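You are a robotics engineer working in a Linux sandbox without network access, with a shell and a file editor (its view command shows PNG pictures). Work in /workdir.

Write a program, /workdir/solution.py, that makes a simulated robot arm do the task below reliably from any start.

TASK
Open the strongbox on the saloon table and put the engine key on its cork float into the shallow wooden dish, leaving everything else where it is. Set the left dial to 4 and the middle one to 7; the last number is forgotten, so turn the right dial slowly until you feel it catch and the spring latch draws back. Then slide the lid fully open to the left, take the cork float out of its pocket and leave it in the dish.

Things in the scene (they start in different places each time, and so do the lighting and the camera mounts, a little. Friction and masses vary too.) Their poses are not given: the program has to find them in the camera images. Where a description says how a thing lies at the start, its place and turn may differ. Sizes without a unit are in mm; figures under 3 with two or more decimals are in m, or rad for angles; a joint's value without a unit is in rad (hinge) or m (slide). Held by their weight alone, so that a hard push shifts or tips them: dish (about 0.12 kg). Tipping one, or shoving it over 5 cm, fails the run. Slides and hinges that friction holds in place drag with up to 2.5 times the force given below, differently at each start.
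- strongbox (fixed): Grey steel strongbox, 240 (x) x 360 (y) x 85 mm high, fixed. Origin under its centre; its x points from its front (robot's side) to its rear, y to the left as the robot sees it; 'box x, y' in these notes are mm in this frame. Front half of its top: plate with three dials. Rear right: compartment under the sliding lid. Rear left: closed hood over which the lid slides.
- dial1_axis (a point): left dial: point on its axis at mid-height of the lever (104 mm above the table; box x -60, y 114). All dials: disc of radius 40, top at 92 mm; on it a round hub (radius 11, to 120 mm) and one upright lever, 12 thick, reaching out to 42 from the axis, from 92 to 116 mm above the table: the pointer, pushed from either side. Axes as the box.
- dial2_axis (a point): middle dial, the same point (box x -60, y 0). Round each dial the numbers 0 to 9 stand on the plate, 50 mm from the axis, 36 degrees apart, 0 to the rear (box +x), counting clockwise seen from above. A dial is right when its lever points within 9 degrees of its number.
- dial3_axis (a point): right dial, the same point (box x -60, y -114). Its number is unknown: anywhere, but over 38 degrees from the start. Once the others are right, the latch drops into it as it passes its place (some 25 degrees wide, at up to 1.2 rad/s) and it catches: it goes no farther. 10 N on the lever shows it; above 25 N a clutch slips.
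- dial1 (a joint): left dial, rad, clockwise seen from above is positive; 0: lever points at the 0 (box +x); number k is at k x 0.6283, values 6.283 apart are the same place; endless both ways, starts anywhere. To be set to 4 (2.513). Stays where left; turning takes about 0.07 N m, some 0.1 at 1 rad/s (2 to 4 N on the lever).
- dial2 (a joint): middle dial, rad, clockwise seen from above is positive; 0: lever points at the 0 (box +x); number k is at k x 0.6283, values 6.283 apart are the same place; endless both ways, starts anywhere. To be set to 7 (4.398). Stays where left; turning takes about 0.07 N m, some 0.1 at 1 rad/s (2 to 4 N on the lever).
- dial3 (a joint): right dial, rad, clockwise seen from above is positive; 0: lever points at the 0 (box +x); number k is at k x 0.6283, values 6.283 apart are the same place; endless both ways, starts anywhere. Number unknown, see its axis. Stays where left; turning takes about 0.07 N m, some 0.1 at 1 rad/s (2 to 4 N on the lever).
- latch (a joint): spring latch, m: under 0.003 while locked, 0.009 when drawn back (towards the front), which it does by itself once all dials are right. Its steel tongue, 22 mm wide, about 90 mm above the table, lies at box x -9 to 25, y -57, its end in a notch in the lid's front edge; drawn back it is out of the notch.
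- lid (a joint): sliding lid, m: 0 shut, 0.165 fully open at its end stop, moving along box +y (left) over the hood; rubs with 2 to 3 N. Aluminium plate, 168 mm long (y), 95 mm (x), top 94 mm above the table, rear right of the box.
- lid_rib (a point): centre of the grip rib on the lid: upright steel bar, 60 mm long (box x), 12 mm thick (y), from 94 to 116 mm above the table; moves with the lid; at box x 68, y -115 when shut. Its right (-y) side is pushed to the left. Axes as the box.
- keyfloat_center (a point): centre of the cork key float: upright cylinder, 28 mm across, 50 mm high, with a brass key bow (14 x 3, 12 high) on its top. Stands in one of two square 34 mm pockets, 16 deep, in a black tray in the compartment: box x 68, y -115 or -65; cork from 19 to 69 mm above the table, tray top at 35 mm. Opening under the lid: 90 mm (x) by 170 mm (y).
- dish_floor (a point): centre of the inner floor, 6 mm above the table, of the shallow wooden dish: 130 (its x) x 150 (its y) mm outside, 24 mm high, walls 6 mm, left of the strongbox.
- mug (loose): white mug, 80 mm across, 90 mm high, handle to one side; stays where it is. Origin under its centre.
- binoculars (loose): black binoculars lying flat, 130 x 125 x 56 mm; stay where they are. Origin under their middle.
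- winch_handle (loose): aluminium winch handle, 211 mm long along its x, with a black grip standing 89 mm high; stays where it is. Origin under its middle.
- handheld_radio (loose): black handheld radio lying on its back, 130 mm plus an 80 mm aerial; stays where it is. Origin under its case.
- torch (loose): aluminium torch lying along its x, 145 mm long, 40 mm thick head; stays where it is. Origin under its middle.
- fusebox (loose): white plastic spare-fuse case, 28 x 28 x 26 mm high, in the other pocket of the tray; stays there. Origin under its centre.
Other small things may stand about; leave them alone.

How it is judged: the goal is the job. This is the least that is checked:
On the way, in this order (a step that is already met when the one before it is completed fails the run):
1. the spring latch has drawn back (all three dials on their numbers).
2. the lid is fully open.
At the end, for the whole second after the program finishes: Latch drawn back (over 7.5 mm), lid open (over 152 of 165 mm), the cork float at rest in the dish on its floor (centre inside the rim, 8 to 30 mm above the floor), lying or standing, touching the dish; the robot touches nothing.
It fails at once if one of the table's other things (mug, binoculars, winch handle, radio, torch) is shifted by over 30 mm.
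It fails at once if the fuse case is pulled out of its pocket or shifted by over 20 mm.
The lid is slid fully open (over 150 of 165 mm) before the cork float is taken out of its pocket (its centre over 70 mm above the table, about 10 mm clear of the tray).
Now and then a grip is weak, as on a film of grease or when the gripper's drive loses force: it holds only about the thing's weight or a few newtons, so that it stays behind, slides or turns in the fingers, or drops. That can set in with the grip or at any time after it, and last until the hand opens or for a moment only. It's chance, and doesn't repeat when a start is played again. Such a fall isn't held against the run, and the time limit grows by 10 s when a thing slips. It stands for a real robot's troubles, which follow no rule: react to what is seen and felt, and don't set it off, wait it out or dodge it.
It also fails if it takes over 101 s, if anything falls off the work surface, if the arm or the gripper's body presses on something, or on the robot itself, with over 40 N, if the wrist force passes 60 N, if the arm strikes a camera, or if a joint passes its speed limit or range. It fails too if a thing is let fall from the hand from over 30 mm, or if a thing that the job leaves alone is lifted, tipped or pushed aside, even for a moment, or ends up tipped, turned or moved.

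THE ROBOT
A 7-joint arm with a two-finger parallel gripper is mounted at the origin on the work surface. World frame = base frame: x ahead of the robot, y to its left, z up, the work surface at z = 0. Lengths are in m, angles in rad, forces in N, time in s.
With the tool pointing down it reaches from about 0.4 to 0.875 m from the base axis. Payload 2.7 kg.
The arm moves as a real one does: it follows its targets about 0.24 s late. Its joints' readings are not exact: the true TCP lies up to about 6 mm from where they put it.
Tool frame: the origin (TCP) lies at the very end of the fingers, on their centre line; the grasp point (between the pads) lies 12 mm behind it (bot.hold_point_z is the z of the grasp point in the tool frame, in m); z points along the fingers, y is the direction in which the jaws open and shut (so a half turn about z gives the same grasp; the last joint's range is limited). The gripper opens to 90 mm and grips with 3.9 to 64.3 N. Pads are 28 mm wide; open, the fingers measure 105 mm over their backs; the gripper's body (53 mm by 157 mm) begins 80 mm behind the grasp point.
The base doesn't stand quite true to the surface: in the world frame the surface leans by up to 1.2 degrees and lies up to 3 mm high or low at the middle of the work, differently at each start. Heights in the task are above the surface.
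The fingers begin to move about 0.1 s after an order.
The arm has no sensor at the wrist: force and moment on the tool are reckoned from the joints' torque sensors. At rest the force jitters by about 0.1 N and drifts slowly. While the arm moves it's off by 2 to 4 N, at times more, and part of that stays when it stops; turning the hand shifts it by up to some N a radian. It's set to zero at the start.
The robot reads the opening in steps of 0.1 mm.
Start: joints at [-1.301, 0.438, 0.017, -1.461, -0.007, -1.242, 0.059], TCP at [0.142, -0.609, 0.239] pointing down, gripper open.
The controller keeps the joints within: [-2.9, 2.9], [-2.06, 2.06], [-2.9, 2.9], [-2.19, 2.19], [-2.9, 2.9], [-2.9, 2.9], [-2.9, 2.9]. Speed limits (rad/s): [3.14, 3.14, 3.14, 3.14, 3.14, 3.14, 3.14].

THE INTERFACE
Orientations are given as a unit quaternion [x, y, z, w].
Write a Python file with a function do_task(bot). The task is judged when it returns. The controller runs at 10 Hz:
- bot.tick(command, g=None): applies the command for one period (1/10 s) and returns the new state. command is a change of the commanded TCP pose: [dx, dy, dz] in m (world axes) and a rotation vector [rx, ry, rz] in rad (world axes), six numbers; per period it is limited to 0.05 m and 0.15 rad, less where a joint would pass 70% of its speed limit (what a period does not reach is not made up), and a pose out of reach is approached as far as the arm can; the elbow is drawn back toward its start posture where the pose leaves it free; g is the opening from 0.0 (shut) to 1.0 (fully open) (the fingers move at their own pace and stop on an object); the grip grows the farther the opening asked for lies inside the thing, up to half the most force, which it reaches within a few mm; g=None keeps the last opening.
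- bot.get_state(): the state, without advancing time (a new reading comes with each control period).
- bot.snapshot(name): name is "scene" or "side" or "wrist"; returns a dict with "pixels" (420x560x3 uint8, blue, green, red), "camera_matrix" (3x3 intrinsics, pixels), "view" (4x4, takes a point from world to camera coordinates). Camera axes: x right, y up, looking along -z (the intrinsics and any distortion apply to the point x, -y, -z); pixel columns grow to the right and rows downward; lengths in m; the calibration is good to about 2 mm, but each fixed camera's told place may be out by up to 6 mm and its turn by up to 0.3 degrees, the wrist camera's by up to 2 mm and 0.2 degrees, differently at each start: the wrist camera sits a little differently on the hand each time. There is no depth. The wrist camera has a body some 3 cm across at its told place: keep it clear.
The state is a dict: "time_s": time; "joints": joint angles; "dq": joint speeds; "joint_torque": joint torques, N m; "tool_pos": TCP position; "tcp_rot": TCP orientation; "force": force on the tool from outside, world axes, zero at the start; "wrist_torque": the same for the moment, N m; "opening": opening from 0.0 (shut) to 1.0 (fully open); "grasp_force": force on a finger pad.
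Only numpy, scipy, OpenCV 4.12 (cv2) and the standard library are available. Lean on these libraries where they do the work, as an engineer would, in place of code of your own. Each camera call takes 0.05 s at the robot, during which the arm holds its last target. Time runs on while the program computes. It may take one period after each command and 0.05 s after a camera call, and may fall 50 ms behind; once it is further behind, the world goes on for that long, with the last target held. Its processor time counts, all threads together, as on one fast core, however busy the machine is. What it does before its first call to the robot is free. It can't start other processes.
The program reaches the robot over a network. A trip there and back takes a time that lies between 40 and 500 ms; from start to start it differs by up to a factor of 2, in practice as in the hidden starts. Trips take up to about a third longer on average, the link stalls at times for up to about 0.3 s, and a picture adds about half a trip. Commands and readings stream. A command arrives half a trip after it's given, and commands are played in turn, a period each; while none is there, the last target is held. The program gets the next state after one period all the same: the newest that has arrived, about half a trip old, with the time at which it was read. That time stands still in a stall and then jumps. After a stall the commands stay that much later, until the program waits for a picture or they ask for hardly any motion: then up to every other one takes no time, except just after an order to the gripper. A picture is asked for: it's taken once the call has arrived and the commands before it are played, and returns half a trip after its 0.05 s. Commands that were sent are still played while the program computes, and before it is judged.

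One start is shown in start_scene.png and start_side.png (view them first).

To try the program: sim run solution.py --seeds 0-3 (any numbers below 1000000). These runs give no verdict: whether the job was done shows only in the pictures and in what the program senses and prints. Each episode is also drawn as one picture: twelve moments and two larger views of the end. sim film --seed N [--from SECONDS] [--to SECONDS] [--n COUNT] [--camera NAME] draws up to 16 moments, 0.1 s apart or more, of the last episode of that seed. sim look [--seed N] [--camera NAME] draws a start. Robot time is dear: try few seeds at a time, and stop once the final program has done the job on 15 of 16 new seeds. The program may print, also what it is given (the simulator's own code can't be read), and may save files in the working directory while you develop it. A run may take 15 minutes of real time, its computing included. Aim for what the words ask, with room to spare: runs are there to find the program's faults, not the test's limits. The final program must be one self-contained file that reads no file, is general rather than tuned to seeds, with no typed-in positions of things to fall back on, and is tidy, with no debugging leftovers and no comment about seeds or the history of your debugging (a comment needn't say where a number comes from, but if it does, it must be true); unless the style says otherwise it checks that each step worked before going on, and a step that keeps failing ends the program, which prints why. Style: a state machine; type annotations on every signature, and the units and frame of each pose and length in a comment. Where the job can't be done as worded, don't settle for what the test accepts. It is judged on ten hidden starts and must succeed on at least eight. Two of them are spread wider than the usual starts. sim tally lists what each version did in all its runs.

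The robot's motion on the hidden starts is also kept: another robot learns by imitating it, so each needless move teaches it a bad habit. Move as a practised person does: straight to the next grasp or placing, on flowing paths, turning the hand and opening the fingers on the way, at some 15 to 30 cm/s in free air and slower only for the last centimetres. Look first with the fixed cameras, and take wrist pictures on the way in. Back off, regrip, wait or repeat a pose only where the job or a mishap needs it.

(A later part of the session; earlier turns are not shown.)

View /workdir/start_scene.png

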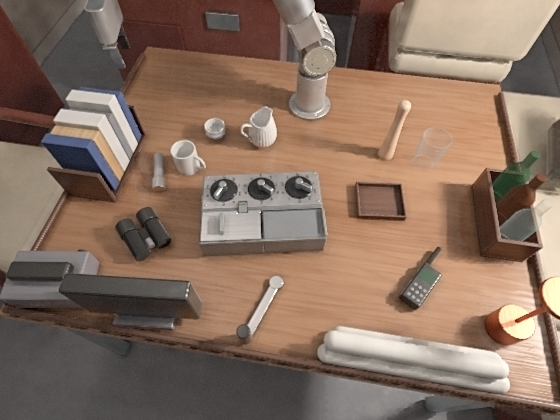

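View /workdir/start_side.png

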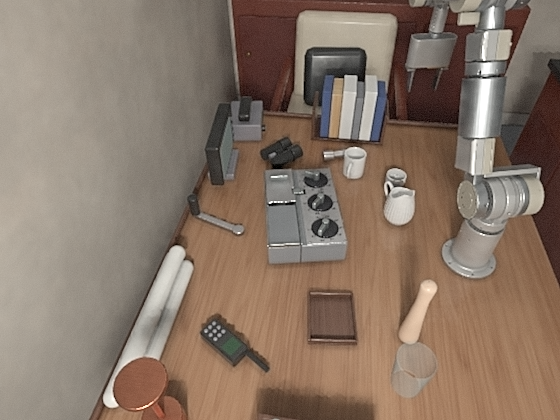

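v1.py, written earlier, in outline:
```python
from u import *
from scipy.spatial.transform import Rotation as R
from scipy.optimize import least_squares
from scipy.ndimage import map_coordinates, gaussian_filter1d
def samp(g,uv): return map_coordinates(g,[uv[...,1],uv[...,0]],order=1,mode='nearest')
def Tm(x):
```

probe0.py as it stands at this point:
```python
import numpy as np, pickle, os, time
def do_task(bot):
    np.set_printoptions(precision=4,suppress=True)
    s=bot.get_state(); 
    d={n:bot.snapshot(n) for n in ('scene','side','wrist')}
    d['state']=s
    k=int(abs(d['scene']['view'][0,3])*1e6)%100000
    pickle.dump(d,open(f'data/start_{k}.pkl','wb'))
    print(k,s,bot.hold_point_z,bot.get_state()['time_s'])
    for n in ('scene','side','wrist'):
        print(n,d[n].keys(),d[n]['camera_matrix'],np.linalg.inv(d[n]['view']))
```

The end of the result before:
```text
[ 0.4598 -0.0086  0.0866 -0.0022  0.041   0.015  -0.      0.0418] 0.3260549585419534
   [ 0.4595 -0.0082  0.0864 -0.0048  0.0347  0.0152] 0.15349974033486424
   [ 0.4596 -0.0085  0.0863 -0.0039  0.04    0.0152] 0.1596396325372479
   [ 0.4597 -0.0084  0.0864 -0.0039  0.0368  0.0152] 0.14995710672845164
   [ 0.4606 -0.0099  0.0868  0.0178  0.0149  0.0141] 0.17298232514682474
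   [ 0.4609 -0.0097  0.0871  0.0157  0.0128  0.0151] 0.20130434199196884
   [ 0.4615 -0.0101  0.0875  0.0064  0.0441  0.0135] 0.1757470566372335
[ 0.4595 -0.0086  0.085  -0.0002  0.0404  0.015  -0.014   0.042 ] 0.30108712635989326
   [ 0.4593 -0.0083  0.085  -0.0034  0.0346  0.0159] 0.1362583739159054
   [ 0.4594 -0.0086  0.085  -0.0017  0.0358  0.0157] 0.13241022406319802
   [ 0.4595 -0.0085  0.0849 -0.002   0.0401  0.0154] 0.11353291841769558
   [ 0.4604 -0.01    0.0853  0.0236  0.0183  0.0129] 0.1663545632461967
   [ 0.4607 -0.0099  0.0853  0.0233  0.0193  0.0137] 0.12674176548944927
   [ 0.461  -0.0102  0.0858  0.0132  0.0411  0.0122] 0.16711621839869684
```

```bash
cd /workdir; cat > k.py <<'E'
from v1 import *
d=pickle.load(open('data/p1_60851.pkl','rb'))
Q=np.array([s['joints'] for p,s in d['log']]);P=np.array([s['tool_pos'] for p,s in d['log']])
def rots(q):
    r=R.identity();o=[]
    for a,s,v in zip('zyzyzyz',[1,1,1,-1,1,-1,1],q): r=r*R.from_euler(a,s*v);o.append(r.as_matrix())
    return o
def A(q):
    o=rots(q);return np.c_[[0,0,1],o[1][:,2],o[3][:,2],o[5][:,2],o[2][:,0],o[3][:,0]]
x,res,*_=np.linalg.lstsq(np.vstack([A(q) for q in Q]),P.ravel(),rcond=None);print(x,res)
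for q2 in np.arange(-.15,.4,.05): print(q2,A([0,q2,0,-2.19,0,-(np.pi-2.19-q2),0])@x)
for p,s in d['log'][-62:-15:2]: print(s['force'],s['wrist_torque'])
E
python3 k.py; for s in 4 5 6 7 8 9 10 11 12 13 14 15; do sim look --seed $s >/dev/null; done; python3 -c "
import cv2,numpy as np,glob,os
f=sorted(glob.glob('pics/look_*'),key=os.path.getmtime)[-12:]
a=[cv2.imread(i)[40:380] for i in f]
cv2.imwrite('m.png',np.vstack([np.hstack(a[i:i+3]) for i in (0,3,6,9)]))"
```

View /workdir/m.png

```text
[1.8865 0.4755 0.4469 1.9151 0.0052 0.0162] [0.2193]
-0.15 [0.3254 0.     0.2258]
-0.09999999999999999 [0.3377 0.     0.2092]
-0.04999999999999999 [0.3491 0.     0.192 ]
2.7755575615628914e-17 [0.3597 0.     0.1743]
0.05000000000000002 [0.3694 0.     0.156 ]
0.1 [0.3782 0.     0.1374]
0.15000000000000005 [0.386  0.     0.1182]
0.20000000000000004 [0.3929 0.     0.0988]
0.25 [0.3987 0.     0.079 ]
0.30000000000000004 [0.4036 0.     0.0589]
0.35 [0.4075 0.     0.0386]
[-0.4552  4.0233 -1.0836] [0.1222 0.0794 0.3062]
[-0.2051  4.1314  0.1081] [ 0.0967 -0.0005  0.3362]
[0.393  4.0293 0.2352] [ 0.0913 -0.0177  0.3318]
[0.4017 5.5983 0.8401] [ 0.1255 -0.0714  0.4498]
[0.7396 5.5767 0.7394] [ 0.1176 -0.0819  0.4646]
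[1.1522 4.3839 0.9754] [ 0.086  -0.1204  0.3861]
[1.0297 6.4409 0.213 ] [ 0.1503 -0.0434  0.532 ]
[ 1.9555  4.9144 -0.5753] [ 0.1316 -0.0009  0.4449]
[ 1.4328  5.4391 -0.4507] [0.1426 0.0082 0.4727]
[2.1037 7.0718 1.0889] [ 0.1453 -0.128   0.6145]
[ 0.5521  5.6748 -0.1737] [0.1407 0.0052 0.472 ]
[1.839  2.7358 1.0017] [ 0.041  -0.1152  0.2548]
[-0.2421  3.724   0.7878] [ 0.0781 -0.0458  0.284 ]
[1.9198 3.9787 0.4677] [ 0.0881 -0.0712  0.3615]
[ 2.5852  0.6032 -1.2072] [-0.4566 -0.0589  0.3141]
[ 3.3165 -1.4736 -2.068 ] [-0.6914 -0.155   0.2414]
[ 2.8527 -0.4201 -0.6382] [-0.7125 -0.3673  0.2883]
[ 1.94   -0.5055 -1.5377] [-0.661   0.0039  0.2948]
[ 2.079  -5.7925 -2.0599] [-1.7992 -0.1455  0.3341]
[ 1.6502 -8.8362 -3.2685] [-2.3115 -0.1773  0.2615]
[ 1.9428 -9.9168 -3.6666] [-2.5208 -0.2018  0.2596]
[ 1.8218 -9.9473 -4.0334] [-2.5139 -0.2025  0.2504]
[ 2.1231 -9.6913 -4.1795] [-2.4969 -0.1885  0.2563]
[ 2.1849 -9.8416 -4.1269] [-2.5022 -0.222   0.2418]
```

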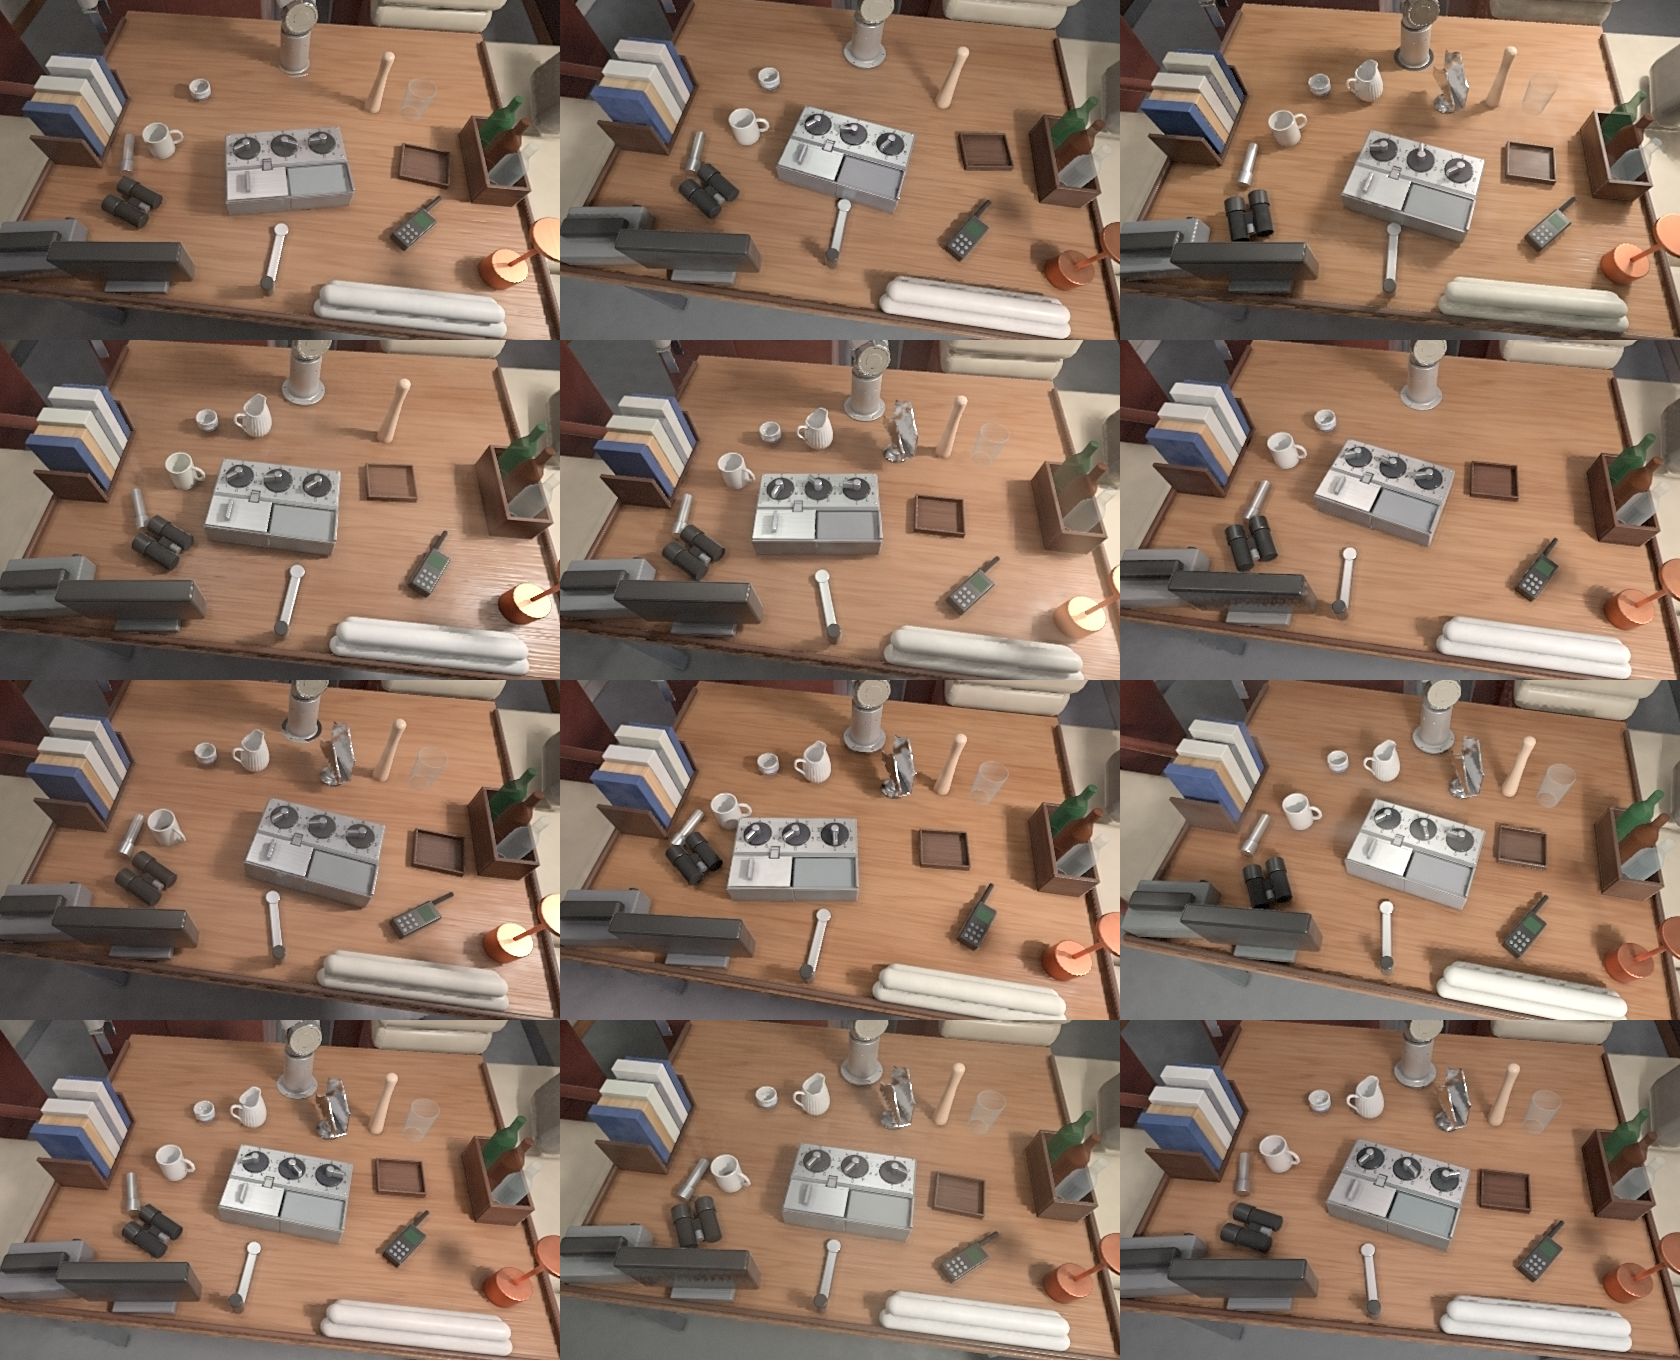

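```bash
cd /workdir; sim run probe0.py --seeds 6-7 | grep -c ran; cat > k.py <<'E'
from v1 import *
import itertools
d=pickle.load(open('data/p1_60851.pkl','rb'))
L=d['log'][::4]
Q=np.array([s['joints'] for p,s in L]);P=np.array([s['tool_pos'] for p,s in L])
def rots(q,sg):
    r=R.identity();o=[]
    for a,s,v in zip('zyzyzyz',sg,q): r=r*R.from_euler(a,s*v);o.append(r.as_matrix())
    return o
def A(q,sg):
    return np.hstack([np.eye(3)[:,2:]]+rots(q,sg)[:6])
for s3,s5 in itertools.product((1,-1),(1,-1)):
    sg=[1,1,s3,-1,s5,-1,1]
    M=np.vstack([A(q,sg) for q in Q]);x=np.linalg.lstsq(M,P.ravel(),rcond=1e-5)[0];print(s3,s5,np.std(M@x-P.ravel()),x)
    print([A([0,q2,0,-2.19,0,-(np.pi-2.19-q2+t),0],sg)@x for q2,t in ((-.1,0),(0,0),(.1,0),(.2,0),(.2,.1))])
E
python3 k.py
cat > v3.py <<'E'
from v1 import *
import time
def dish(snaps,cx,cy):
    res=.003; xs=np.arange(cx-.27,cx+.27,res); ys=np.arange(cy+.17,cy+.68,res)
    X,Y=np.meshgrid(xs,ys,indexing='ij');G=[]
    for s in snaps:
        uv=project(s,np.dstack([X,Y,np.full_like(X,.012)])).astype(np.float32)
        G.append(np.log(cv2.remap(s['pixels'][...,2].astype(np.float32),uv[...,0],uv[...,1],cv2.INTER_LINEAR,borderMode=cv2.BORDER_REPLICATE)+10))
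    g=sum(G)/len(G); out=[];tot=-9
    k=np.arange(-45,46)*res;U,V=np.meshgrid(k,k,indexing='ij')
    for yaw in np.radians(np.arange(-45,45.1,7.5)):
        u=U*np.cos(yaw)+V*np.sin(yaw);v=V*np.cos(yaw)-U*np.sin(yaw);S=[]
        for a,b,h,w in ((u,v,.065,.075),(-u,v,.065,.075),(v,u,.075,.065),(-v,u,.075,.065)):
            i=((abs(a-h+.003)<.006)&(abs(b)<w))*1.;o=((abs(a-h-.017)<.005)&(abs(b)<w))*1.
            S.append(cv2.filter2D(g,-1,(o/o.sum()-i/i.sum()).astype(np.float32),borderType=cv2.BORDER_REPLICATE))
        sc=np.min(S,0)+.25*np.mean(S,0);tot=np.maximum(tot,sc)
        i,j=np.unravel_index(sc.argmax(),sc.shape);out.append((sc[i,j],xs[i],ys[j],yaw))
    b=max(out);return np.r_[b,tot[np.hypot(X-b[1],Y-b[2])>.05].max()]
ims=[]
for f in sorted(glob.glob('data/start_*')):
    d=pickle.load(open(f,'rb'));sn=[d['scene'],d['side']];_,x,y,yaw=coarse(sn);t=time.process_time()
    b=dish(sn,x+.03,y);print(f,np.r_[x,y,yaw],b,time.process_time()-t)
    row=[]
    for s in sn:
        im=rect(s,.024,b[1]-.15,b[1]+.15,b[2]-.15,b[2]+.15,.001)[:300,:300].copy()
        cv2.polylines(im,[np.int32(cv2.boxPoints(((150,150),(150,130),-np.degrees(b[3]))))],True,(0,255,0));row.append(im)
    ims.append(np.vstack(row))
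cv2.imwrite('m.png',np.hstack(ims))
E
python3 v3.py
```

View /workdir/m.png

```text
2
1 1 3.3619579624629913e-15 [ 0.1294  0.      0.0353  0.1294 -0.      0.0354  0.2497  0.     -0.0299  0.2497  0.     -0.0299  0.2171 -0.     -0.0218  0.2171  0.     -0.0219  0.3317]
[array([ 0.3271, -0.0328,  0.2085]), array([ 0.3536, -0.0328,  0.1744]), array([ 0.3765, -0.0328,  0.1379]), array([ 0.3957, -0.0328,  0.0992]), array([ 0.3626, -0.0328,  0.1009])]
1 -1 0.00016465674674697576 [ 0.0977  0.0676  0.0352  0.0977 -0.0686  0.0352  0.2496  0.0689 -0.07    0.2496  0.4995 -0.07    0.2169 -0.4997  0.0183  0.2169  0.0674  0.0183  0.2684]
[array([ 0.3273, -0.0329,  0.2087]), array([ 0.3538, -0.0329,  0.1747]), array([ 0.3768, -0.0329,  0.1381]), array([ 0.396 , -0.0329,  0.0995]), array([ 0.3695, -0.0329,  0.1075])]
-1 1 0.00218214802651276 [-0.2459 -0.0058 -0.0027 -0.2459  0.8145 -0.0027  0.2393 -0.8138  0.0294  0.2393 -0.6987  0.0294  0.2158  0.6925 -0.0435  0.2158 -0.0132 -0.0435 -0.4325]
[array([ 0.3381, -0.0337,  0.2081]), array([ 0.3631, -0.0337,  0.1737]), array([ 0.3846, -0.0337,  0.1371]), array([ 0.4024, -0.0337,  0.0984]), array([ 0.4455, -0.0337,  0.0949])]
-1 -1 0.002156443090726554 [-0.1044 -0.5111 -0.0028 -0.1044  1.3175 -0.0028  0.2396 -1.318  -0.0676  0.2396 -0.256  -0.0676  0.2169  0.2502  0.0538  0.2169 -0.5173  0.0538 -0.1493]
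[array([ 0.3374, -0.0333,  0.2069]), array([ 0.3623, -0.0333,  0.1725]), array([ 0.3837, -0.0333,  0.1358]), array([ 0.4014, -0.0333,  0.0972]), array([ 0.4137, -0.0333,  0.0448])]
data/start_10050.pkl [ 0.439  -0.003  -0.1047] [ 0.5517  0.457   0.338  -0.1309  0.1261] 0.09219822899999996
data/start_21253.pkl [ 0.421  -0.081  -0.2094] [0.5232 0.412  0.29   0.1309 0.185 ] 0.09199214899999997
data/start_60851.pkl [ 0.466 -0.009  0.   ] [0.5349 0.391  0.347  0.1309 0.2129] 0.09347775800000013
data/start_71357.pkl [ 0.523   0.054  -0.2094] [0.6622 0.454  0.395  0.     0.1954] 0.09261466899999982
data/start_96165.pkl [ 0.472  -0.039  -0.0524] [0.3933 0.391  0.299  0.1309 0.1805] 0.09135561999999986
data/start_99782.pkl [ 0.529   0.114  -0.1833] [ 0.6152  0.517   0.47   -0.1309  0.1989] 0.09236970899999997
```

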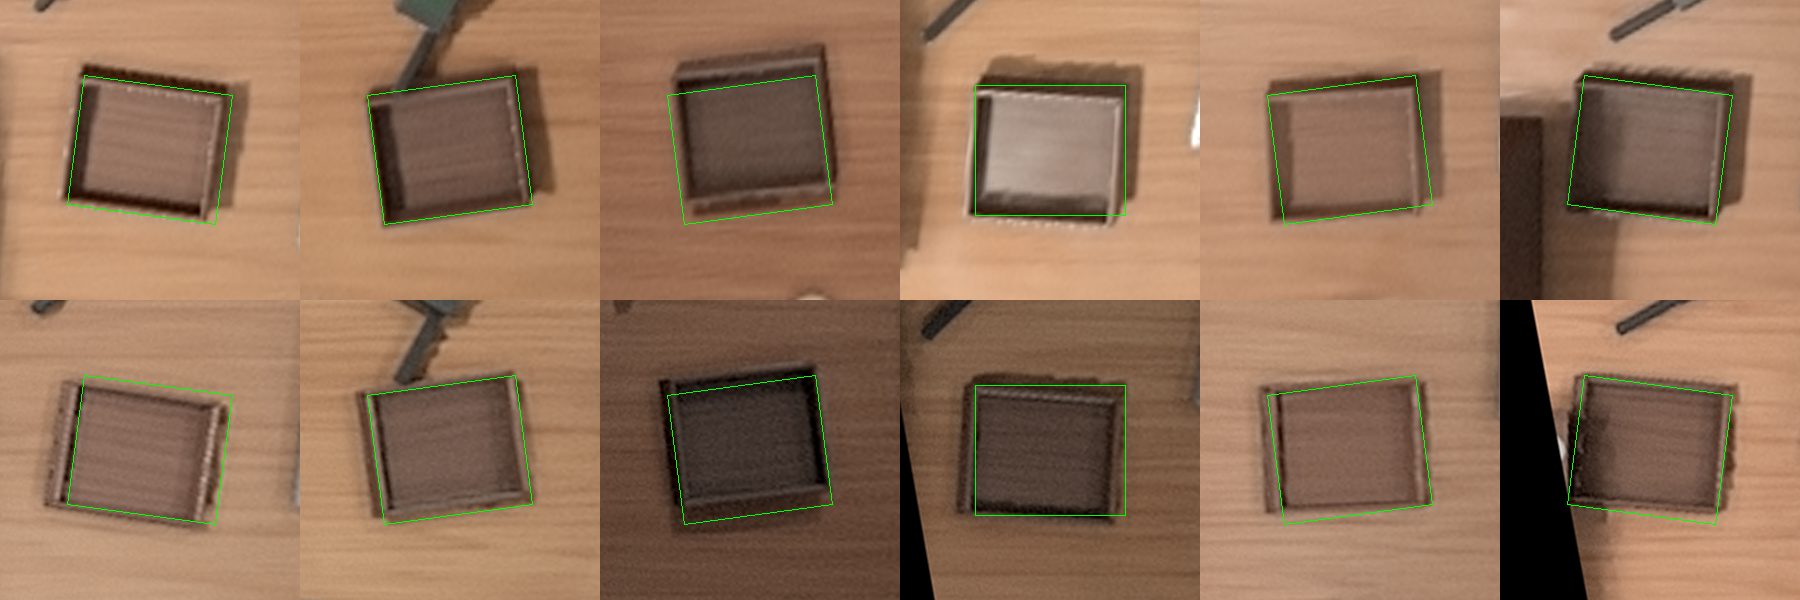

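```bash
cd /workdir; cat > solution.py <<'E'
"""Open the strongbox and put the cork key float into the dish.

Units are m, rad, N and s; image positions are pixels (column, row).
Frames:
  world  the robot's base: x ahead, y left, z up.
  box    origin on the table under the strongbox's centre: x to its rear, y left, z up.
  tool   origin at the fingertips (TCP): z along the fingers, y along the jaws' travel.
Dial angles count clockwise, seen from above, from box +x.

The shut fingertips push the dials' levers and the lid's rib; only the float is gripped.
"""
from dataclasses import dataclass
from enum import Enum, auto
from typing import Any, Callable, Optional, Sequence

import cv2
import numpy as np
from scipy.ndimage import gaussian_filter1d, map_coordinates
from scipy.optimize import least_squares
from scipy.spatial.transform import Rotation

Array = np.ndarray
UP = np.array([0.0, 0.0, 1.0])

# Strongbox: m, box frame.
DIAL_AXES = np.array([[-0.060, 0.114, 0.0], [-0.060, 0.0, 0.0], [-0.060, -0.114, 0.0]])
DIAL_OUTLINE_RADIUS = 0.0418  # of a disc's dark outline on the plate
PLATE_Z = 0.086
LEVER_TOP_Z = 0.116
LEVER_HALF_THICKNESS = 0.006
LATCH_Y = -0.057
LID_TOP_Z = 0.094
LID_TRAVEL = 0.165
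RIB_X = 0.068
RIB_FACE_Y = -0.121  # the pushed side, lid shut
DIAL_GOALS = (4 * np.pi / 5, 7 * np.pi / 5)  # rad: left and middle dial
DIAL_TOLERANCE = np.radians(5.0)

# Dish: m, in its own frame.
DISH_HALF_SIZE = (0.065, 0.075)
DISH_FLOOR_Z = 0.006

# Robot: m.
TIP_HALF_SIZE = (0.014, 0.008)  # shut fingertips, tool x and y
MAX_OPENING = 0.090
WRIST_TO_TCP = 0.33
MIN_WRIST_RADIUS = 0.412  # from the base axis, with the elbow clear of its limit

# Motion: heights of the TCP in m above the table, other lengths in m, speeds in m/s.
PUSH_Z = 0.103
HOVER_Z = 0.140
PUSH_RADIUS = 0.033  # from a dial's axis to the TCP, along the lever
ENTRY_GAP = 0.008  # from the fingertips to a lever or the rib on the way down
FREE_SPEED = 0.28
NEAR_SPEED = 0.08
DIAL_SPEED = 0.042
FEEL_RATE = 0.42  # rad/s, of the right dial
ACCELERATION = 0.5  # m/s^2
TURN_RATE = 0.9  # rad/s, of the hand
PERIOD = 0.1  # s

MAX_TRIES = 3


class TaskFailed(Exception):
    """A step cannot be completed."""


def wrap(angle: float) -> float:
    """The same angle in [-pi, pi) (rad)."""
    return (angle + np.pi) % (2 * np.pi) - np.pi


def at_height(point: Array, z: float) -> Array:
    """The point moved to height z (m, in the point's frame)."""
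    return np.array([point[0], point[1], z])


def lever_axes(angle: Any) -> tuple[Array, Array]:
    """Unit vectors (box frame) along a lever and clockwise across it, at dial angles (rad)."""
    c, s = np.cos(angle), np.sin(angle)
    return np.stack([c, -s, 0 * c], -1), np.stack([-s, -c, 0 * c], -1)


@dataclass
class Frame:
    """A pose in the world frame."""
    origin: Array  # m
    rotation: Rotation

    def to_world(self, points: Any) -> Array:
        return np.asarray(points) @ self.rotation.as_matrix().T + self.origin

    def to_local(self, points: Any) -> Array:
        return (np.asarray(points) - self.origin) @ self.rotation.as_matrix()


# --------------------------------------------------------------------------- vision

class Picture:
    """A calibrated camera image. Points are in m, world frame."""

    def __init__(self, shot: dict[str, Any]) -> None:
        self.pixels = shot["pixels"].astype(np.float32)
        self.shade = np.log(self.pixels.mean(axis=2) + 10)
        view = np.asarray(shot["view"])
        self.eye = np.linalg.inv(view)[:3, 3]
        self.projection = np.asarray(shot["camera_matrix"]) @ np.diag([1, -1, -1]) @ view[:3]

    def project(self, points: Array) -> Array:
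        scaled = points @ self.projection[:, :3].T + self.projection[:, 3]
        return scaled[..., :2] / scaled[..., 2:]

    def sample(self, points: Array, layer: Optional[Array] = None) -> Array:
        """Values of an image layer (by default log brightness) where the points appear."""
        pixel = self.project(points)
        return map_coordinates(self.shade if layer is None else layer,
                               [pixel[..., 1], pixel[..., 0]], order=1, mode="nearest")


def clear_of_hand(pixel: Array) -> Array:
    """Whether wrist-camera pixels show the scene, not the gripper's body or shut fingers."""
    col, row = pixel[..., 0], pixel[..., 1]
    fingers = (row > 224) & (col > 286) & (col < 325 + 0.5 * (row - 224))
    return (col > 2) & (col < 557) & (row > 2) & (row < 283) & ~fingers


def level_grid(xs: Array, ys: Array, z: float) -> Array:
    """Points (len(xs), len(ys), 3) of a level grid (m)."""
    x, y = np.meshgrid(xs, ys, indexing="ij")
    return np.dstack([x, y, np.full_like(x, z)])


def contrast(image: Array, bright: Array, dark: Array) -> Array:
    """At each pixel, the mean under one mask less the mean under another."""
    kernel = (bright / bright.sum() - dark / dark.sum()).astype(np.float32)
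    return cv2.filter2D(image, -1, kernel, borderType=cv2.BORDER_REPLICATE)


def top_view(pictures: Sequence[Picture], grid: Array, channel: int) -> Array:
    """Mean log intensity of a colour channel on a grid (m, world frame)."""
    return np.mean([np.log(p.sample(grid, p.pixels[..., channel]) + 10) for p in pictures], axis=0)


def find_box(pictures: Sequence[Picture]) -> Optional[Frame]:
    """The box frame, roughly, from its row of three dark discs in the fixed cameras."""
    cell = 0.003  # m
    grid = level_grid(np.arange(0.22, 0.85, cell), np.arange(-0.48, 0.48, cell), PLATE_Z)
    offsets = np.arange(-18, 19) * cell
    radius = np.hypot(*np.meshgrid(offsets, offsets))
    disc = contrast(top_view(pictures, grid, 0), (radius > 0.043) & (radius < 0.054),
                    (radius > 0.022) & (radius < 0.038))
    best_score, best = 0.3, None
    for yaw in np.radians(np.arange(-50, 50.1, 2)):
        rotation = Rotation.from_euler("z", yaw)
        rows, cols, _ = rotation.apply(DIAL_AXES[0] - DIAL_AXES[1]) / cell
        three = [cv2.warpAffine(disc, np.array([[1, 0, k * cols], [0, 1, k * rows]]), disc.shape[::-1])
                 for k in (-1, 0, 1)]
        _, score, _, (col, row) = cv2.minMaxLoc(np.min(three, axis=0) + 0.3 * np.mean(three, axis=0))
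        if score > best_score:
            best_score = score
            best = Frame(at_height(grid[row, col], 0.0) - rotation.apply(DIAL_AXES[1]), rotation)
    return best


def find_dish(pictures: Sequence[Picture], box: Frame) -> Optional[Frame]:
    """The dish's frame (origin on the table), from its four dark walls left of the box."""
    cell = 0.003  # m
    grid = box.origin + level_grid(np.arange(-0.32, 0.27, cell), np.arange(0.17, 0.68, cell), 0.012)
    view = top_view(pictures, grid, 2)
    offsets = np.arange(-42, 43) * cell
    half_x, half_y = DISH_HALF_SIZE
    best_score, best = 0.15, None
    for yaw in np.radians(np.arange(-45, 45.1, 7.5)):
        rotation = Rotation.from_euler("z", yaw)
        x, y, _ = np.moveaxis(level_grid(offsets, offsets, 0.0) @ rotation.as_matrix(), -1, 0)
        sides = [(sign * across - half, abs(along) < length) for sign in (-1, 1)
                 for across, along, half, length in ((x, y, half_x, half_y), (y, x, half_y, half_x))]
        walls = [contrast(view, (abs(out - 0.017) < 0.005) & span, (abs(out + 0.003) < 0.006) & span)
                 for out, span in sides]
        _, score, _, (col, row) = cv2.minMaxLoc(np.min(walls, axis=0) + 0.25 * np.mean(walls, axis=0))
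        if score > best_score:
            best_score, best = score, Frame(at_height(grid[row, col], 0.0), rotation)
    return best


def refine_box(wrist: Picture, box: Frame, dials: Sequence[int]) -> Optional[Frame]:
    """Fit the box frame to the given discs' outlines in a wrist picture.

    All three discs give its place, height, roll and yaw; fewer only shift it along the table.
    """
    whole = len(dials) == 3
    outward = np.tile(lever_axes(np.linspace(0, 2 * np.pi, 72, endpoint=False))[0], (len(dials), 1))
    outline = np.repeat(DIAL_AXES[list(dials)], 72, axis=0) + DIAL_OUTLINE_RADIUS * outward + PLATE_Z * UP

    def moved(change: Array) -> Frame:  # change: world x, y[, z (m), roll, yaw (rad)]
        x, y, z, roll, yaw = np.pad(change, (0, 5 - len(change)))
        return Frame(box.origin + [x, y, z], box.rotation * Rotation.from_rotvec([roll, 0, yaw]))

    def misfit(change: Array, points: Array, edges: Array, normals: Array) -> Array:  # pixels
        off = ((wrist.project(moved(change).to_world(points)) - edges) * normals).sum(axis=1)
        return np.append(off, change[3:4] / 0.01)

    change = np.zeros(5 if whole else 2)
    for reach in (0.016, 0.006, 0.002) if whole else (0.004, 0.002):  # m, about the outline
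        steps = np.arange(-reach, reach, 0.00025)
        rays = wrist.project(moved(change).to_world(outline[:, None] + steps[:, None] * outward[:, None]))
        shades = map_coordinates(wrist.shade, [rays[..., 1], rays[..., 0]], order=1, mode="nearest")
        rise = gaussian_filter1d(shades, 2.5, order=1, axis=1, mode="nearest")
        edges = rays[np.arange(len(rays)), rise.argmax(axis=1)]
        normals = rays[:, -1] - rays[:, 0]
        normals /= np.linalg.norm(normals, axis=1, keepdims=True)
        seen = clear_of_hand(edges) & (rise.max(axis=1) > 0.015)
        if seen.sum() < 15 * len(dials):
            return None
        fit = least_squares(misfit, change, loss="cauchy", f_scale=200 * reach, x_scale=0.01,
                            ftol=1e-4, args=(outline[seen], edges[seen], normals[seen]))
        change = fit.x
    return moved(change) if (abs(fit.fun) < 1.2).sum() > 0.5 * seen.sum() else None


def read_dial(wrist: Picture, box: Frame, dial: int) -> Optional[float]:
    """A dial's angle (rad), from its lever's bright top with the dark line along it."""
    box = refine_box(wrist, box, [dial]) or box
    angles = np.radians(np.arange(0, 360, 1.0))
    along, across = lever_axes(angles)
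    radii = np.arange(0.016, 0.040, 0.002)  # m
    lanes = np.array([-0.009, -0.0025, 0.0, 0.0025, 0.009])  # m, across the lever
    points = box.to_world(DIAL_AXES[dial] + LEVER_TOP_Z * UP + radii[:, None] * along[:, None]
                          + lanes[:, None, None, None] * across[:, None])
    beside_a, top_a, line, top_b, beside_b = wrist.sample(points)
    seen = clear_of_hand(wrist.project(points[1:4])).all(axis=0)
    evidence = (np.clip(np.minimum(top_a, top_b) - line, -0.1, 0.4)
                + 0.15 * np.clip(top_a - beside_a, -0.3, 0.5) + 0.15 * np.clip(top_b - beside_b, -0.3, 0.5))
    score = gaussian_filter1d((evidence * seen).mean(axis=1), 1.0, mode="wrap")
    return float(angles[score.argmax()]) if score.max() > 0.08 else None


# --------------------------------------------------------------------------- motion

@dataclass
class Leg:
    """A straight stretch of the TCP's path."""
    end: Array  # m, world frame
    speed: float = FREE_SPEED  # m/s
    blend: float = 0.012  # m before and after its end over which the corner is rounded


def plan_path(start: Array, legs: Sequence[Leg], min_time: float, end_speed: float) -> tuple[Array, Array]:
    """TCP positions (m, world frame), one a period, and the share of the path done at each."""
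    corners = np.array([start] + [leg.end for leg in legs])
    lengths = np.maximum(np.linalg.norm(np.diff(corners, axis=0), axis=1), 1e-9)
    heading = np.diff(corners, axis=0) / lengths[:, None]
    points, limits = [start], [0.0]
    share = np.linspace(0, 1, 25)[1:, None]
    for i, leg in enumerate(legs):
        last = i == len(legs) - 1
        blend = 0.0 if last else min(leg.blend, lengths[i] / 2, lengths[i + 1] / 2)
        entry = leg.end - blend * heading[i]
        points.extend(points[-1] + share * (entry - points[-1]))
        limits.extend([leg.speed] * len(share))
        if not last:
            points.extend((1 - share) ** 2 * entry + 2 * share * (1 - share) * leg.end
                          + share ** 2 * (leg.end + blend * heading[i + 1]))
            limits.extend(np.linspace(leg.speed, legs[i + 1].speed, len(share)))
    distinct = np.append(True, np.linalg.norm(np.diff(points, axis=0), axis=1) > 1e-8)
    path, speed = np.array(points)[distinct], np.array(limits)[distinct]
    if len(path) < 3:
        count = int(min_time / PERIOD) + 1
        return np.tile(corners[-1], (count, 1)), np.arange(1, count + 1) / count
    steps = np.linalg.norm(np.diff(path, axis=0), axis=1)
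    bends = np.linalg.norm(np.diff(np.diff(path, axis=0) / steps[:, None], axis=0), axis=1)
    speed[1:-1] = np.minimum(speed[1:-1], np.sqrt(ACCELERATION * (steps[1:] + steps[:-1]) / (2 * bends + 1e-9)))
    speed[-1] = end_speed
    for i in range(1, len(path)):
        speed[i] = min(speed[i], (speed[i - 1] ** 2 + 2 * ACCELERATION * steps[i - 1]) ** 0.5)
    for i in range(len(path) - 2, -1, -1):
        speed[i] = min(speed[i], (speed[i + 1] ** 2 + 2 * ACCELERATION * steps[i]) ** 0.5)
    times = np.append(0.0, np.cumsum(2 * steps / (speed[1:] + speed[:-1])))
    ticks = np.linspace(0, times[-1], int(np.ceil(max(times[-1], min_time) / PERIOD)) + 1)[1:]
    done = np.append(0.0, np.cumsum(steps)) / steps.sum()
    return np.column_stack([np.interp(ticks, times, axis) for axis in path.T]), np.interp(ticks, times, done)


class Arm:
    """Streams smooth paths to the robot and keeps its commanded pose and latest state."""

    def __init__(self, bot: Any) -> None:
        self.bot = bot
        self.state = bot.get_state()
        self.target = np.array(self.state["tool_pos"])  # commanded TCP, m, world frame
        self.attitude = Rotation.from_quat(self.state["tcp_rot"])  # commanded, tool to world
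        self.forces = [np.array(self.state["force"])]  # N, world axes, one a period

    @property
    def position(self) -> Array:
        """The measured TCP (m, world frame)."""
        return np.array(self.state["tool_pos"])

    @property
    def gap(self) -> float:
        """The measured opening (m)."""
        return self.state["opening"] * MAX_OPENING

    def force(self, periods: int = 1) -> Array:
        """Mean force on the tool (N, world axes) over the last periods."""
        return np.mean(self.forces[-periods:], axis=0)

    def look(self, camera: str) -> Picture:
        return Picture(self.bot.snapshot(camera))

    def step(self, target: Array, attitude: Optional[Rotation] = None, gap: Optional[float] = None) -> None:
        """Command a TCP position (m, world frame), attitude and opening (m) for one period."""
        attitude = self.attitude if attitude is None else attitude
        command = np.append(target - self.target, (attitude * self.attitude.inv()).as_rotvec())
        self.state = self.bot.tick(command, None if gap is None else gap / MAX_OPENING)
        self.target, self.attitude = np.array(target), attitude
        self.forces.append(np.array(self.state["force"]))

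    def hold(self, until: Callable[[], bool], timeout: float, gap: Optional[float] = None) -> bool:
        """Keep the pose, with an opening (m), until a condition is met; False after timeout (s)."""
        for _ in range(round(timeout / PERIOD)):
            self.step(self.target, gap=gap)
            if until():
                return True
        return False

    def move(self, legs: Sequence[Leg], attitude: Optional[Rotation] = None, gap: Optional[float] = None,
             stop: Optional[Callable[[], bool]] = None, end_speed: float = 0.0) -> bool:
        """Follow the legs, turning and setting the opening (m) on the way; False if stopped."""
        first = self.attitude
        turn = np.zeros(3) if attitude is None else (attitude * first.inv()).as_rotvec()
        for point, done in zip(*plan_path(self.target, legs, np.linalg.norm(turn) / TURN_RATE, end_speed)):
            self.step(point, Rotation.from_rotvec(done * turn) * first, gap)
            if stop is not None and stop():
                return False
        return True


# --------------------------------------------------------------------------- task

class Phase(Enum):
    LOCATE = auto()
    SURVEY = auto()
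    SET_DIAL = auto()
    FEEL_CATCH = auto()
    OPEN_LID = auto()
    DONE = auto()


class Task:
    """The state machine: each phase does one step, checks it and names the next phase."""

    box: Frame
    dish: Frame
    angles: list[float]  # rad, of the three dials as last seen

    def __init__(self, bot: Any) -> None:
        self.arm = Arm(bot)
        self.failures: dict[str, int] = {}
        self.phases: dict[Phase, Callable[[], Phase]] = {
            Phase.LOCATE: self.locate,
            Phase.SURVEY: self.survey,
            Phase.SET_DIAL: self.set_dial,
            Phase.FEEL_CATCH: self.feel_catch,
            Phase.OPEN_LID: self.open_lid,
        }

    def run(self) -> None:
        phase = Phase.LOCATE
        while phase is not Phase.DONE:
            phase = self.phases[phase]()

    def retry(self, phase: Phase, reason: str) -> Phase:
        """Go to a phase after a failed check, unless that check keeps failing."""
        self.failures[reason] = self.failures.get(reason, 0) + 1
        if self.failures[reason] > MAX_TRIES:
            raise TaskFailed(reason)
        print(f"Trying again: {reason}.")
        return phase

    @property
    def tcp(self) -> Array:
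        """The commanded TCP (m, box frame)."""
        return self.box.to_local(self.arm.target)

    def leg(self, end: Any, speed: float = FREE_SPEED, blend: float = 0.012) -> Leg:
        """A leg to a point given in m, box frame."""
        return Leg(self.box.to_world(end), speed, blend)

    def hand_down(self, nearest: float, yaw: float = 0.0) -> Rotation:
        """Fingers down at a yaw (rad, box frame), leaning enough to get `nearest` (m) to the base axis."""
        lean = np.arcsin(np.clip((MIN_WRIST_RADIUS - nearest) / WRIST_TO_TCP, 0.0, 0.35))
        return self.box.rotation * Rotation.from_euler("xzy", [np.pi, yaw, lean])

    def hand_for_dials(self) -> Rotation:
        return self.hand_down(np.linalg.norm(self.box.to_world(DIAL_AXES)[:, :2], axis=1).min() - 0.042)

    def tip_reach(self, direction: Array) -> float:
        """How far (m) the pushing fingertips reach from the TCP along a direction (box frame)."""
        x, y, z = self.arm.attitude.inv().apply(self.box.rotation.apply(direction))
        return abs(x) * TIP_HALF_SIZE[0] + abs(y) * TIP_HALF_SIZE[1] + max(0.0, -z) * (LEVER_TOP_Z - PUSH_Z)

    def push_point(self, dial: int, angle: float, sense: float, gap: float = 0.0) -> Array:
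        """TCP (m, box frame) `gap` (m) behind a lever at `angle` (rad); sense +1 pushes clockwise."""
        along, across = lever_axes(angle)
        behind = LEVER_HALF_THICKNESS + self.tip_reach(sense * across) + gap
        # The radius swings so that the fingertips' leading corner stays on the lever's outer half.
        radius = PUSH_RADIUS - 0.003 * sense * np.sin(2 * angle)
        return DIAL_AXES[dial] + radius * along - behind * sense * across + PUSH_Z * UP

    def lower_to(self, point: Array, attitude: Optional[Rotation] = None) -> bool:
        """Take the fingertips over the levers and down to a point (m, box frame); False if blocked."""
        legs = [self.leg(at_height(point, HOVER_Z)), self.leg(point, NEAR_SPEED)]
        if self.tcp[2] < LEVER_TOP_Z:
            legs.insert(0, self.leg(at_height(self.tcp, HOVER_Z)))
        free = self.arm.force(8)[2]
        return self.arm.move(legs, attitude, gap=0.0, stop=lambda: self.arm.force()[2] - free > 12.0)

    def locate(self) -> Phase:
        """Find the strongbox and the dish with the fixed cameras."""
        pictures = [self.arm.look("scene"), self.arm.look("side")]
        box = find_box(pictures)
        if box is None:
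            return self.retry(Phase.LOCATE, "the strongbox is not seen")
        dish = find_dish(pictures, box)
        if dish is None:
            return self.retry(Phase.LOCATE, "the dish is not seen")
        self.box, self.dish = box, dish
        return Phase.SURVEY

    def survey(self) -> Phase:
        """Fly in over the dials; measure the box and read them with the wrist camera."""
        viewpoint = self.box.to_world([-0.085, 0.020, 0.190])  # m, world frame
        if self.tcp[2] < 0.2:
            via = at_height(self.arm.target, viewpoint[2])
        else:  # arch over the tall things beside the start
            via = at_height(self.arm.target + [0.25, 0.4, 0.0] * (viewpoint - self.arm.target), 0.28)
        self.arm.move([Leg(via, blend=0.15), Leg(viewpoint)], self.hand_for_dials(), gap=0.0)
        wrist = self.arm.look("wrist")
        box = refine_box(wrist, self.box, [0, 1, 2])
        if box is None:
            return self.retry(Phase.LOCATE, "the dials are not where the fixed cameras put them")
        self.box = box
        angles = [read_dial(wrist, box, dial) for dial in range(3)]
        if None in angles:
            return self.retry(Phase.SURVEY, "a dial cannot be read")
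        self.angles = angles
        return Phase.SET_DIAL

    def set_dial(self) -> Phase:
        """Push the first wrong dial of the two known ones the short way to its number."""
        wrong = [dial for dial, goal in enumerate(DIAL_GOALS)
                 if abs(wrap(goal - self.angles[dial])) > DIAL_TOLERANCE]
        if not wrong:
            return Phase.FEEL_CATCH
        dial = wrong[0]
        start = self.angles[dial]
        goal = start + wrap(DIAL_GOALS[dial] - start)
        sense = np.sign(goal - start)
        if not self.lower_to(self.push_point(dial, start, sense, ENTRY_GAP), self.hand_for_dials()):
            return self.retry(Phase.SURVEY, "the fingers are blocked above a dial")
        sweep = np.linspace(start, goal, int(abs(goal - start) / 0.1) + 2)
        self.arm.move([self.leg(self.push_point(dial, angle, sense, -0.001), DIAL_SPEED) for angle in sweep])

        # The arm yields to the dial's drag: press on until the fingertips have really arrived.
        end = self.box.to_world(self.push_point(dial, goal, sense))
        forward = self.box.rotation.apply(sense * lever_axes(goal)[1])
        for period in range(12):
            if (end - self.arm.position) @ forward < 0.001:
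                break
            self.arm.step(self.arm.target + (0.0004 * forward if period >= 3 else 0.0))

        clear = self.push_point(dial, goal, sense, 0.005)
        viewpoint = DIAL_AXES[dial] + [-0.012, -0.065, HOVER_Z]
        self.arm.move([self.leg(clear + 0.004 * UP, NEAR_SPEED), self.leg(at_height(clear, HOVER_Z)),
                       self.leg(viewpoint)])
        wrist = self.arm.look("wrist")
        angle = read_dial(wrist, self.box, dial)
        if angle is None:
            return self.retry(Phase.SURVEY, "a dial cannot be read")
        self.angles[dial] = angle
        if abs(wrap(angle - goal)) > DIAL_TOLERANCE:
            return self.retry(Phase.SET_DIAL, f"dial {dial + 1} is off its number")
        self.box = refine_box(wrist, self.box, [dial + 1]) or self.box
        return Phase.SET_DIAL

    def feel_catch(self) -> Phase:
        start = self.angles[2]
        if not self.lower_to(self.push_point(2, start, 1.0, ENTRY_GAP), self.hand_for_dials()):
            return self.retry(Phase.SURVEY, "the fingers are blocked above a dial")
        self.arm.move([self.leg(self.push_point(2, start, 1.0), 0.025)], end_speed=0.015)
        free = self.arm.force(12)
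        for angle in np.arange(start, start + 2 * np.pi, FEEL_RATE * PERIOD)[1:]:
            self.arm.step(self.box.to_world(self.push_point(2, angle, 1.0)))
            forward = self.box.rotation.apply(lever_axes(angle - 0.15)[1])
            drag = (free - self.arm.force()) @ forward
            lag = (self.arm.target - self.arm.position) @ forward
            self.arm.bot.note('feel', angle, drag, lag)
            if drag > 12:
                break
        self.arm.step(self.box.to_world(self.push_point(2, angle, 1.0, lag + 0.003)))
        self.arm.look("wrist")
        return Phase.OPEN_LID

    def open_lid(self) -> Phase:
        y = RIB_FACE_Y - TIP_HALF_SIZE[1]
        self.lower_to(np.array([RIB_X, y - ENTRY_GAP, PUSH_Z + .002]), self.hand_down(1.0))
        free = self.arm.force(10)
        left = self.box.rotation.apply([0, 1, 0])
        self.arm.move([self.leg([RIB_X, y + .008, PUSH_Z + .002], .03), self.leg([RIB_X, y + LID_TRAVEL - .012, PUSH_Z + .002], .12),
                       self.leg([RIB_X, y + LID_TRAVEL + .005, PUSH_Z + .002], .02)],
                      stop=lambda: (free - self.arm.force()) @ left > 15)
        self.arm.hold(lambda: (free - self.arm.force()) @ left > 12, .4)
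        c = self.tcp - [0, .008, 0]
        self.arm.move([self.leg(c + .002 * UP), self.leg([RIB_X - .01, -.06, .15])])
        self.arm.look("wrist"); self.arm.look("scene"); self.arm.look("side")
        return Phase.DONE


def do_task(bot: Any) -> None:
    cv2.setNumThreads(1)
    try:
        Task(bot).run()
    except TaskFailed as failure:
        print(f"Giving up: {failure}.")
    else:
        print("Done: the strongbox is open and the float is in the dish.")
E
cat > wrap.py <<'E'

# ---- recording wrapper (development only)
import pickle as _pk, traceback as _tb
np.set_printoptions(precision=4,suppress=True,linewidth=160)
_real=do_task
class _Bot:
    def __init__(s,b): s.b=b;s.log=[];s.pics=[];s.notes=[];s.hold_point_z=b.hold_point_z;s.task=None;s.phase=''
    def get_state(s): return s.b.get_state()
    def tick(s,c,g=None):
        st=s.b.tick(c,g);s.log.append((np.array(c),g,st,s.phase));return st
    def snapshot(s,n):
        p=s.b.snapshot(n);b=getattr(s.task,'box',None);d=getattr(s.task,'dish',None)
        s.pics.append(dict(p,name=n,phase=s.phase,t=s.b.get_state()['time_s'],box=b and (b.origin,b.rotation.as_quat()),dish=d and (d.origin,d.rotation.as_quat())));return p
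    def note(s,*a): s.notes.append(a)
_init=Task.__init__
def _i(self,bot):
    _init(self,bot);bot.task=self
    def w(k,f):
        def g():
            bot.phase=k.name;r=f();x=''
            if k.name in('SURVEY','SET_DIAL') and hasattr(self,'angles'): x=np.degrees([wrap(self.angles[0]-DIAL_GOALS[0]),wrap(self.angles[1]-DIAL_GOALS[1]),self.angles[2]]).round(1)
            if k.name in('LOCATE','SURVEY','SET_DIAL'): x=f"{x} {self.box.origin} {self.box.rotation.as_rotvec()}"
            elif getattr(self,'cork',None) is not None: x=self.cork
            if not(k.name=='SET_DIAL' and r.name=='FEEL_CATCH'): print(f"{self.arm.state['time_s']:.1f} {k.name} {x}")
            return r
        return g
    self.phases={k:w(k,f) for k,f in self.phases.items()}
Task.__init__=_i
def do_task(bot):
    b=_Bot(bot)
    try: _real(b)
    except Exception: print(_tb.format_exc())
    finally:
        k=int(abs(b.pics[0]['view'][0,3])*1e6)%100000;print('id',k)
        _pk.dump(dict(log=b.log,pics=b.pics,notes=b.notes),open(f'data/run_{k}.pkl','wb'))
E
cat > t1.py <<'E'
from solution import *
import pickle,glob,time
np.set_printoptions(precision=4,suppress=True,linewidth=160)
for f in glob.glob('data/start_*'):
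    d=pickle.load(open(f,'rb'));P=[Picture(d[n]) for n in('scene','side')];t=time.time();b=find_box(P);print(b.origin,b.rotation.as_rotvec(),find_dish(P,b).origin,time.time()-t)
d=pickle.load(open('data/p1_60851.pkl','rb'));b=find_box([Picture(s) for s in d['sn']])
for i,p in enumerate(d['pics'][:6]):
    t=time.time();w=Picture(p)
    if i<3: bb=refine_box(w,b,[0,1,2])
    print(bb.origin,bb.rotation.as_rotvec(),[(a:=read_dial(w,bb,k)) and round(np.degrees(a)) for k in range(3)],time.time()-t)
E
python3 t1.py
```

```text
[ 0.529  -0.0441  0.    ] [ 0.      0.     -0.0349] [0.389  0.2999 0.    ] 0.2154858112335205
[ 0.4957 -0.0123  0.    ] [ 0.      0.     -0.1047] [0.4547 0.3377 0.    ] 0.18930912017822266
[0.5877 0.0985 0.    ] [ 0.      0.     -0.2094] [0.5167 0.4695 0.    ] 0.17905259132385254
[ 0.523 -0.012  0.   ] [0. 0. 0.] [0.389 0.347 0.   ] 0.18059110641479492
[0.5817 0.0415 0.    ] [ 0.      0.     -0.2094] [0.4537 0.3945 0.    ] 0.18181920051574707
[ 0.4767 -0.0965  0.    ] [ 0.      0.     -0.2094] [0.4117 0.2895 0.    ] 0.18244361877441406
[ 0.5192 -0.0075  0.0007] [0.0007 0.     0.0163] [72, 115, 15] 0.03901219367980957
[ 0.5193 -0.0078  0.0008] [0.0009 0.     0.0158] [72, 115, 15] 0.036263465881347656
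[ 0.5193 -0.0078  0.0007] [-0.0005  0.      0.0162] [72, 115, 15] 0.03748202323913574
[ 0.5193 -0.0078  0.0007] [-0.0005  0.      0.0162] [72, 115, None] 0.0269010066986084
[ 0.5193 -0.0078  0.0007] [-0.0005  0.      0.0162] [72, 115, None] 0.026060104370117188
[ 0.5193 -0.0078  0.0007] [-0.0005  0.      0.0162] [73, 116, None] 0.024493932723999023
```

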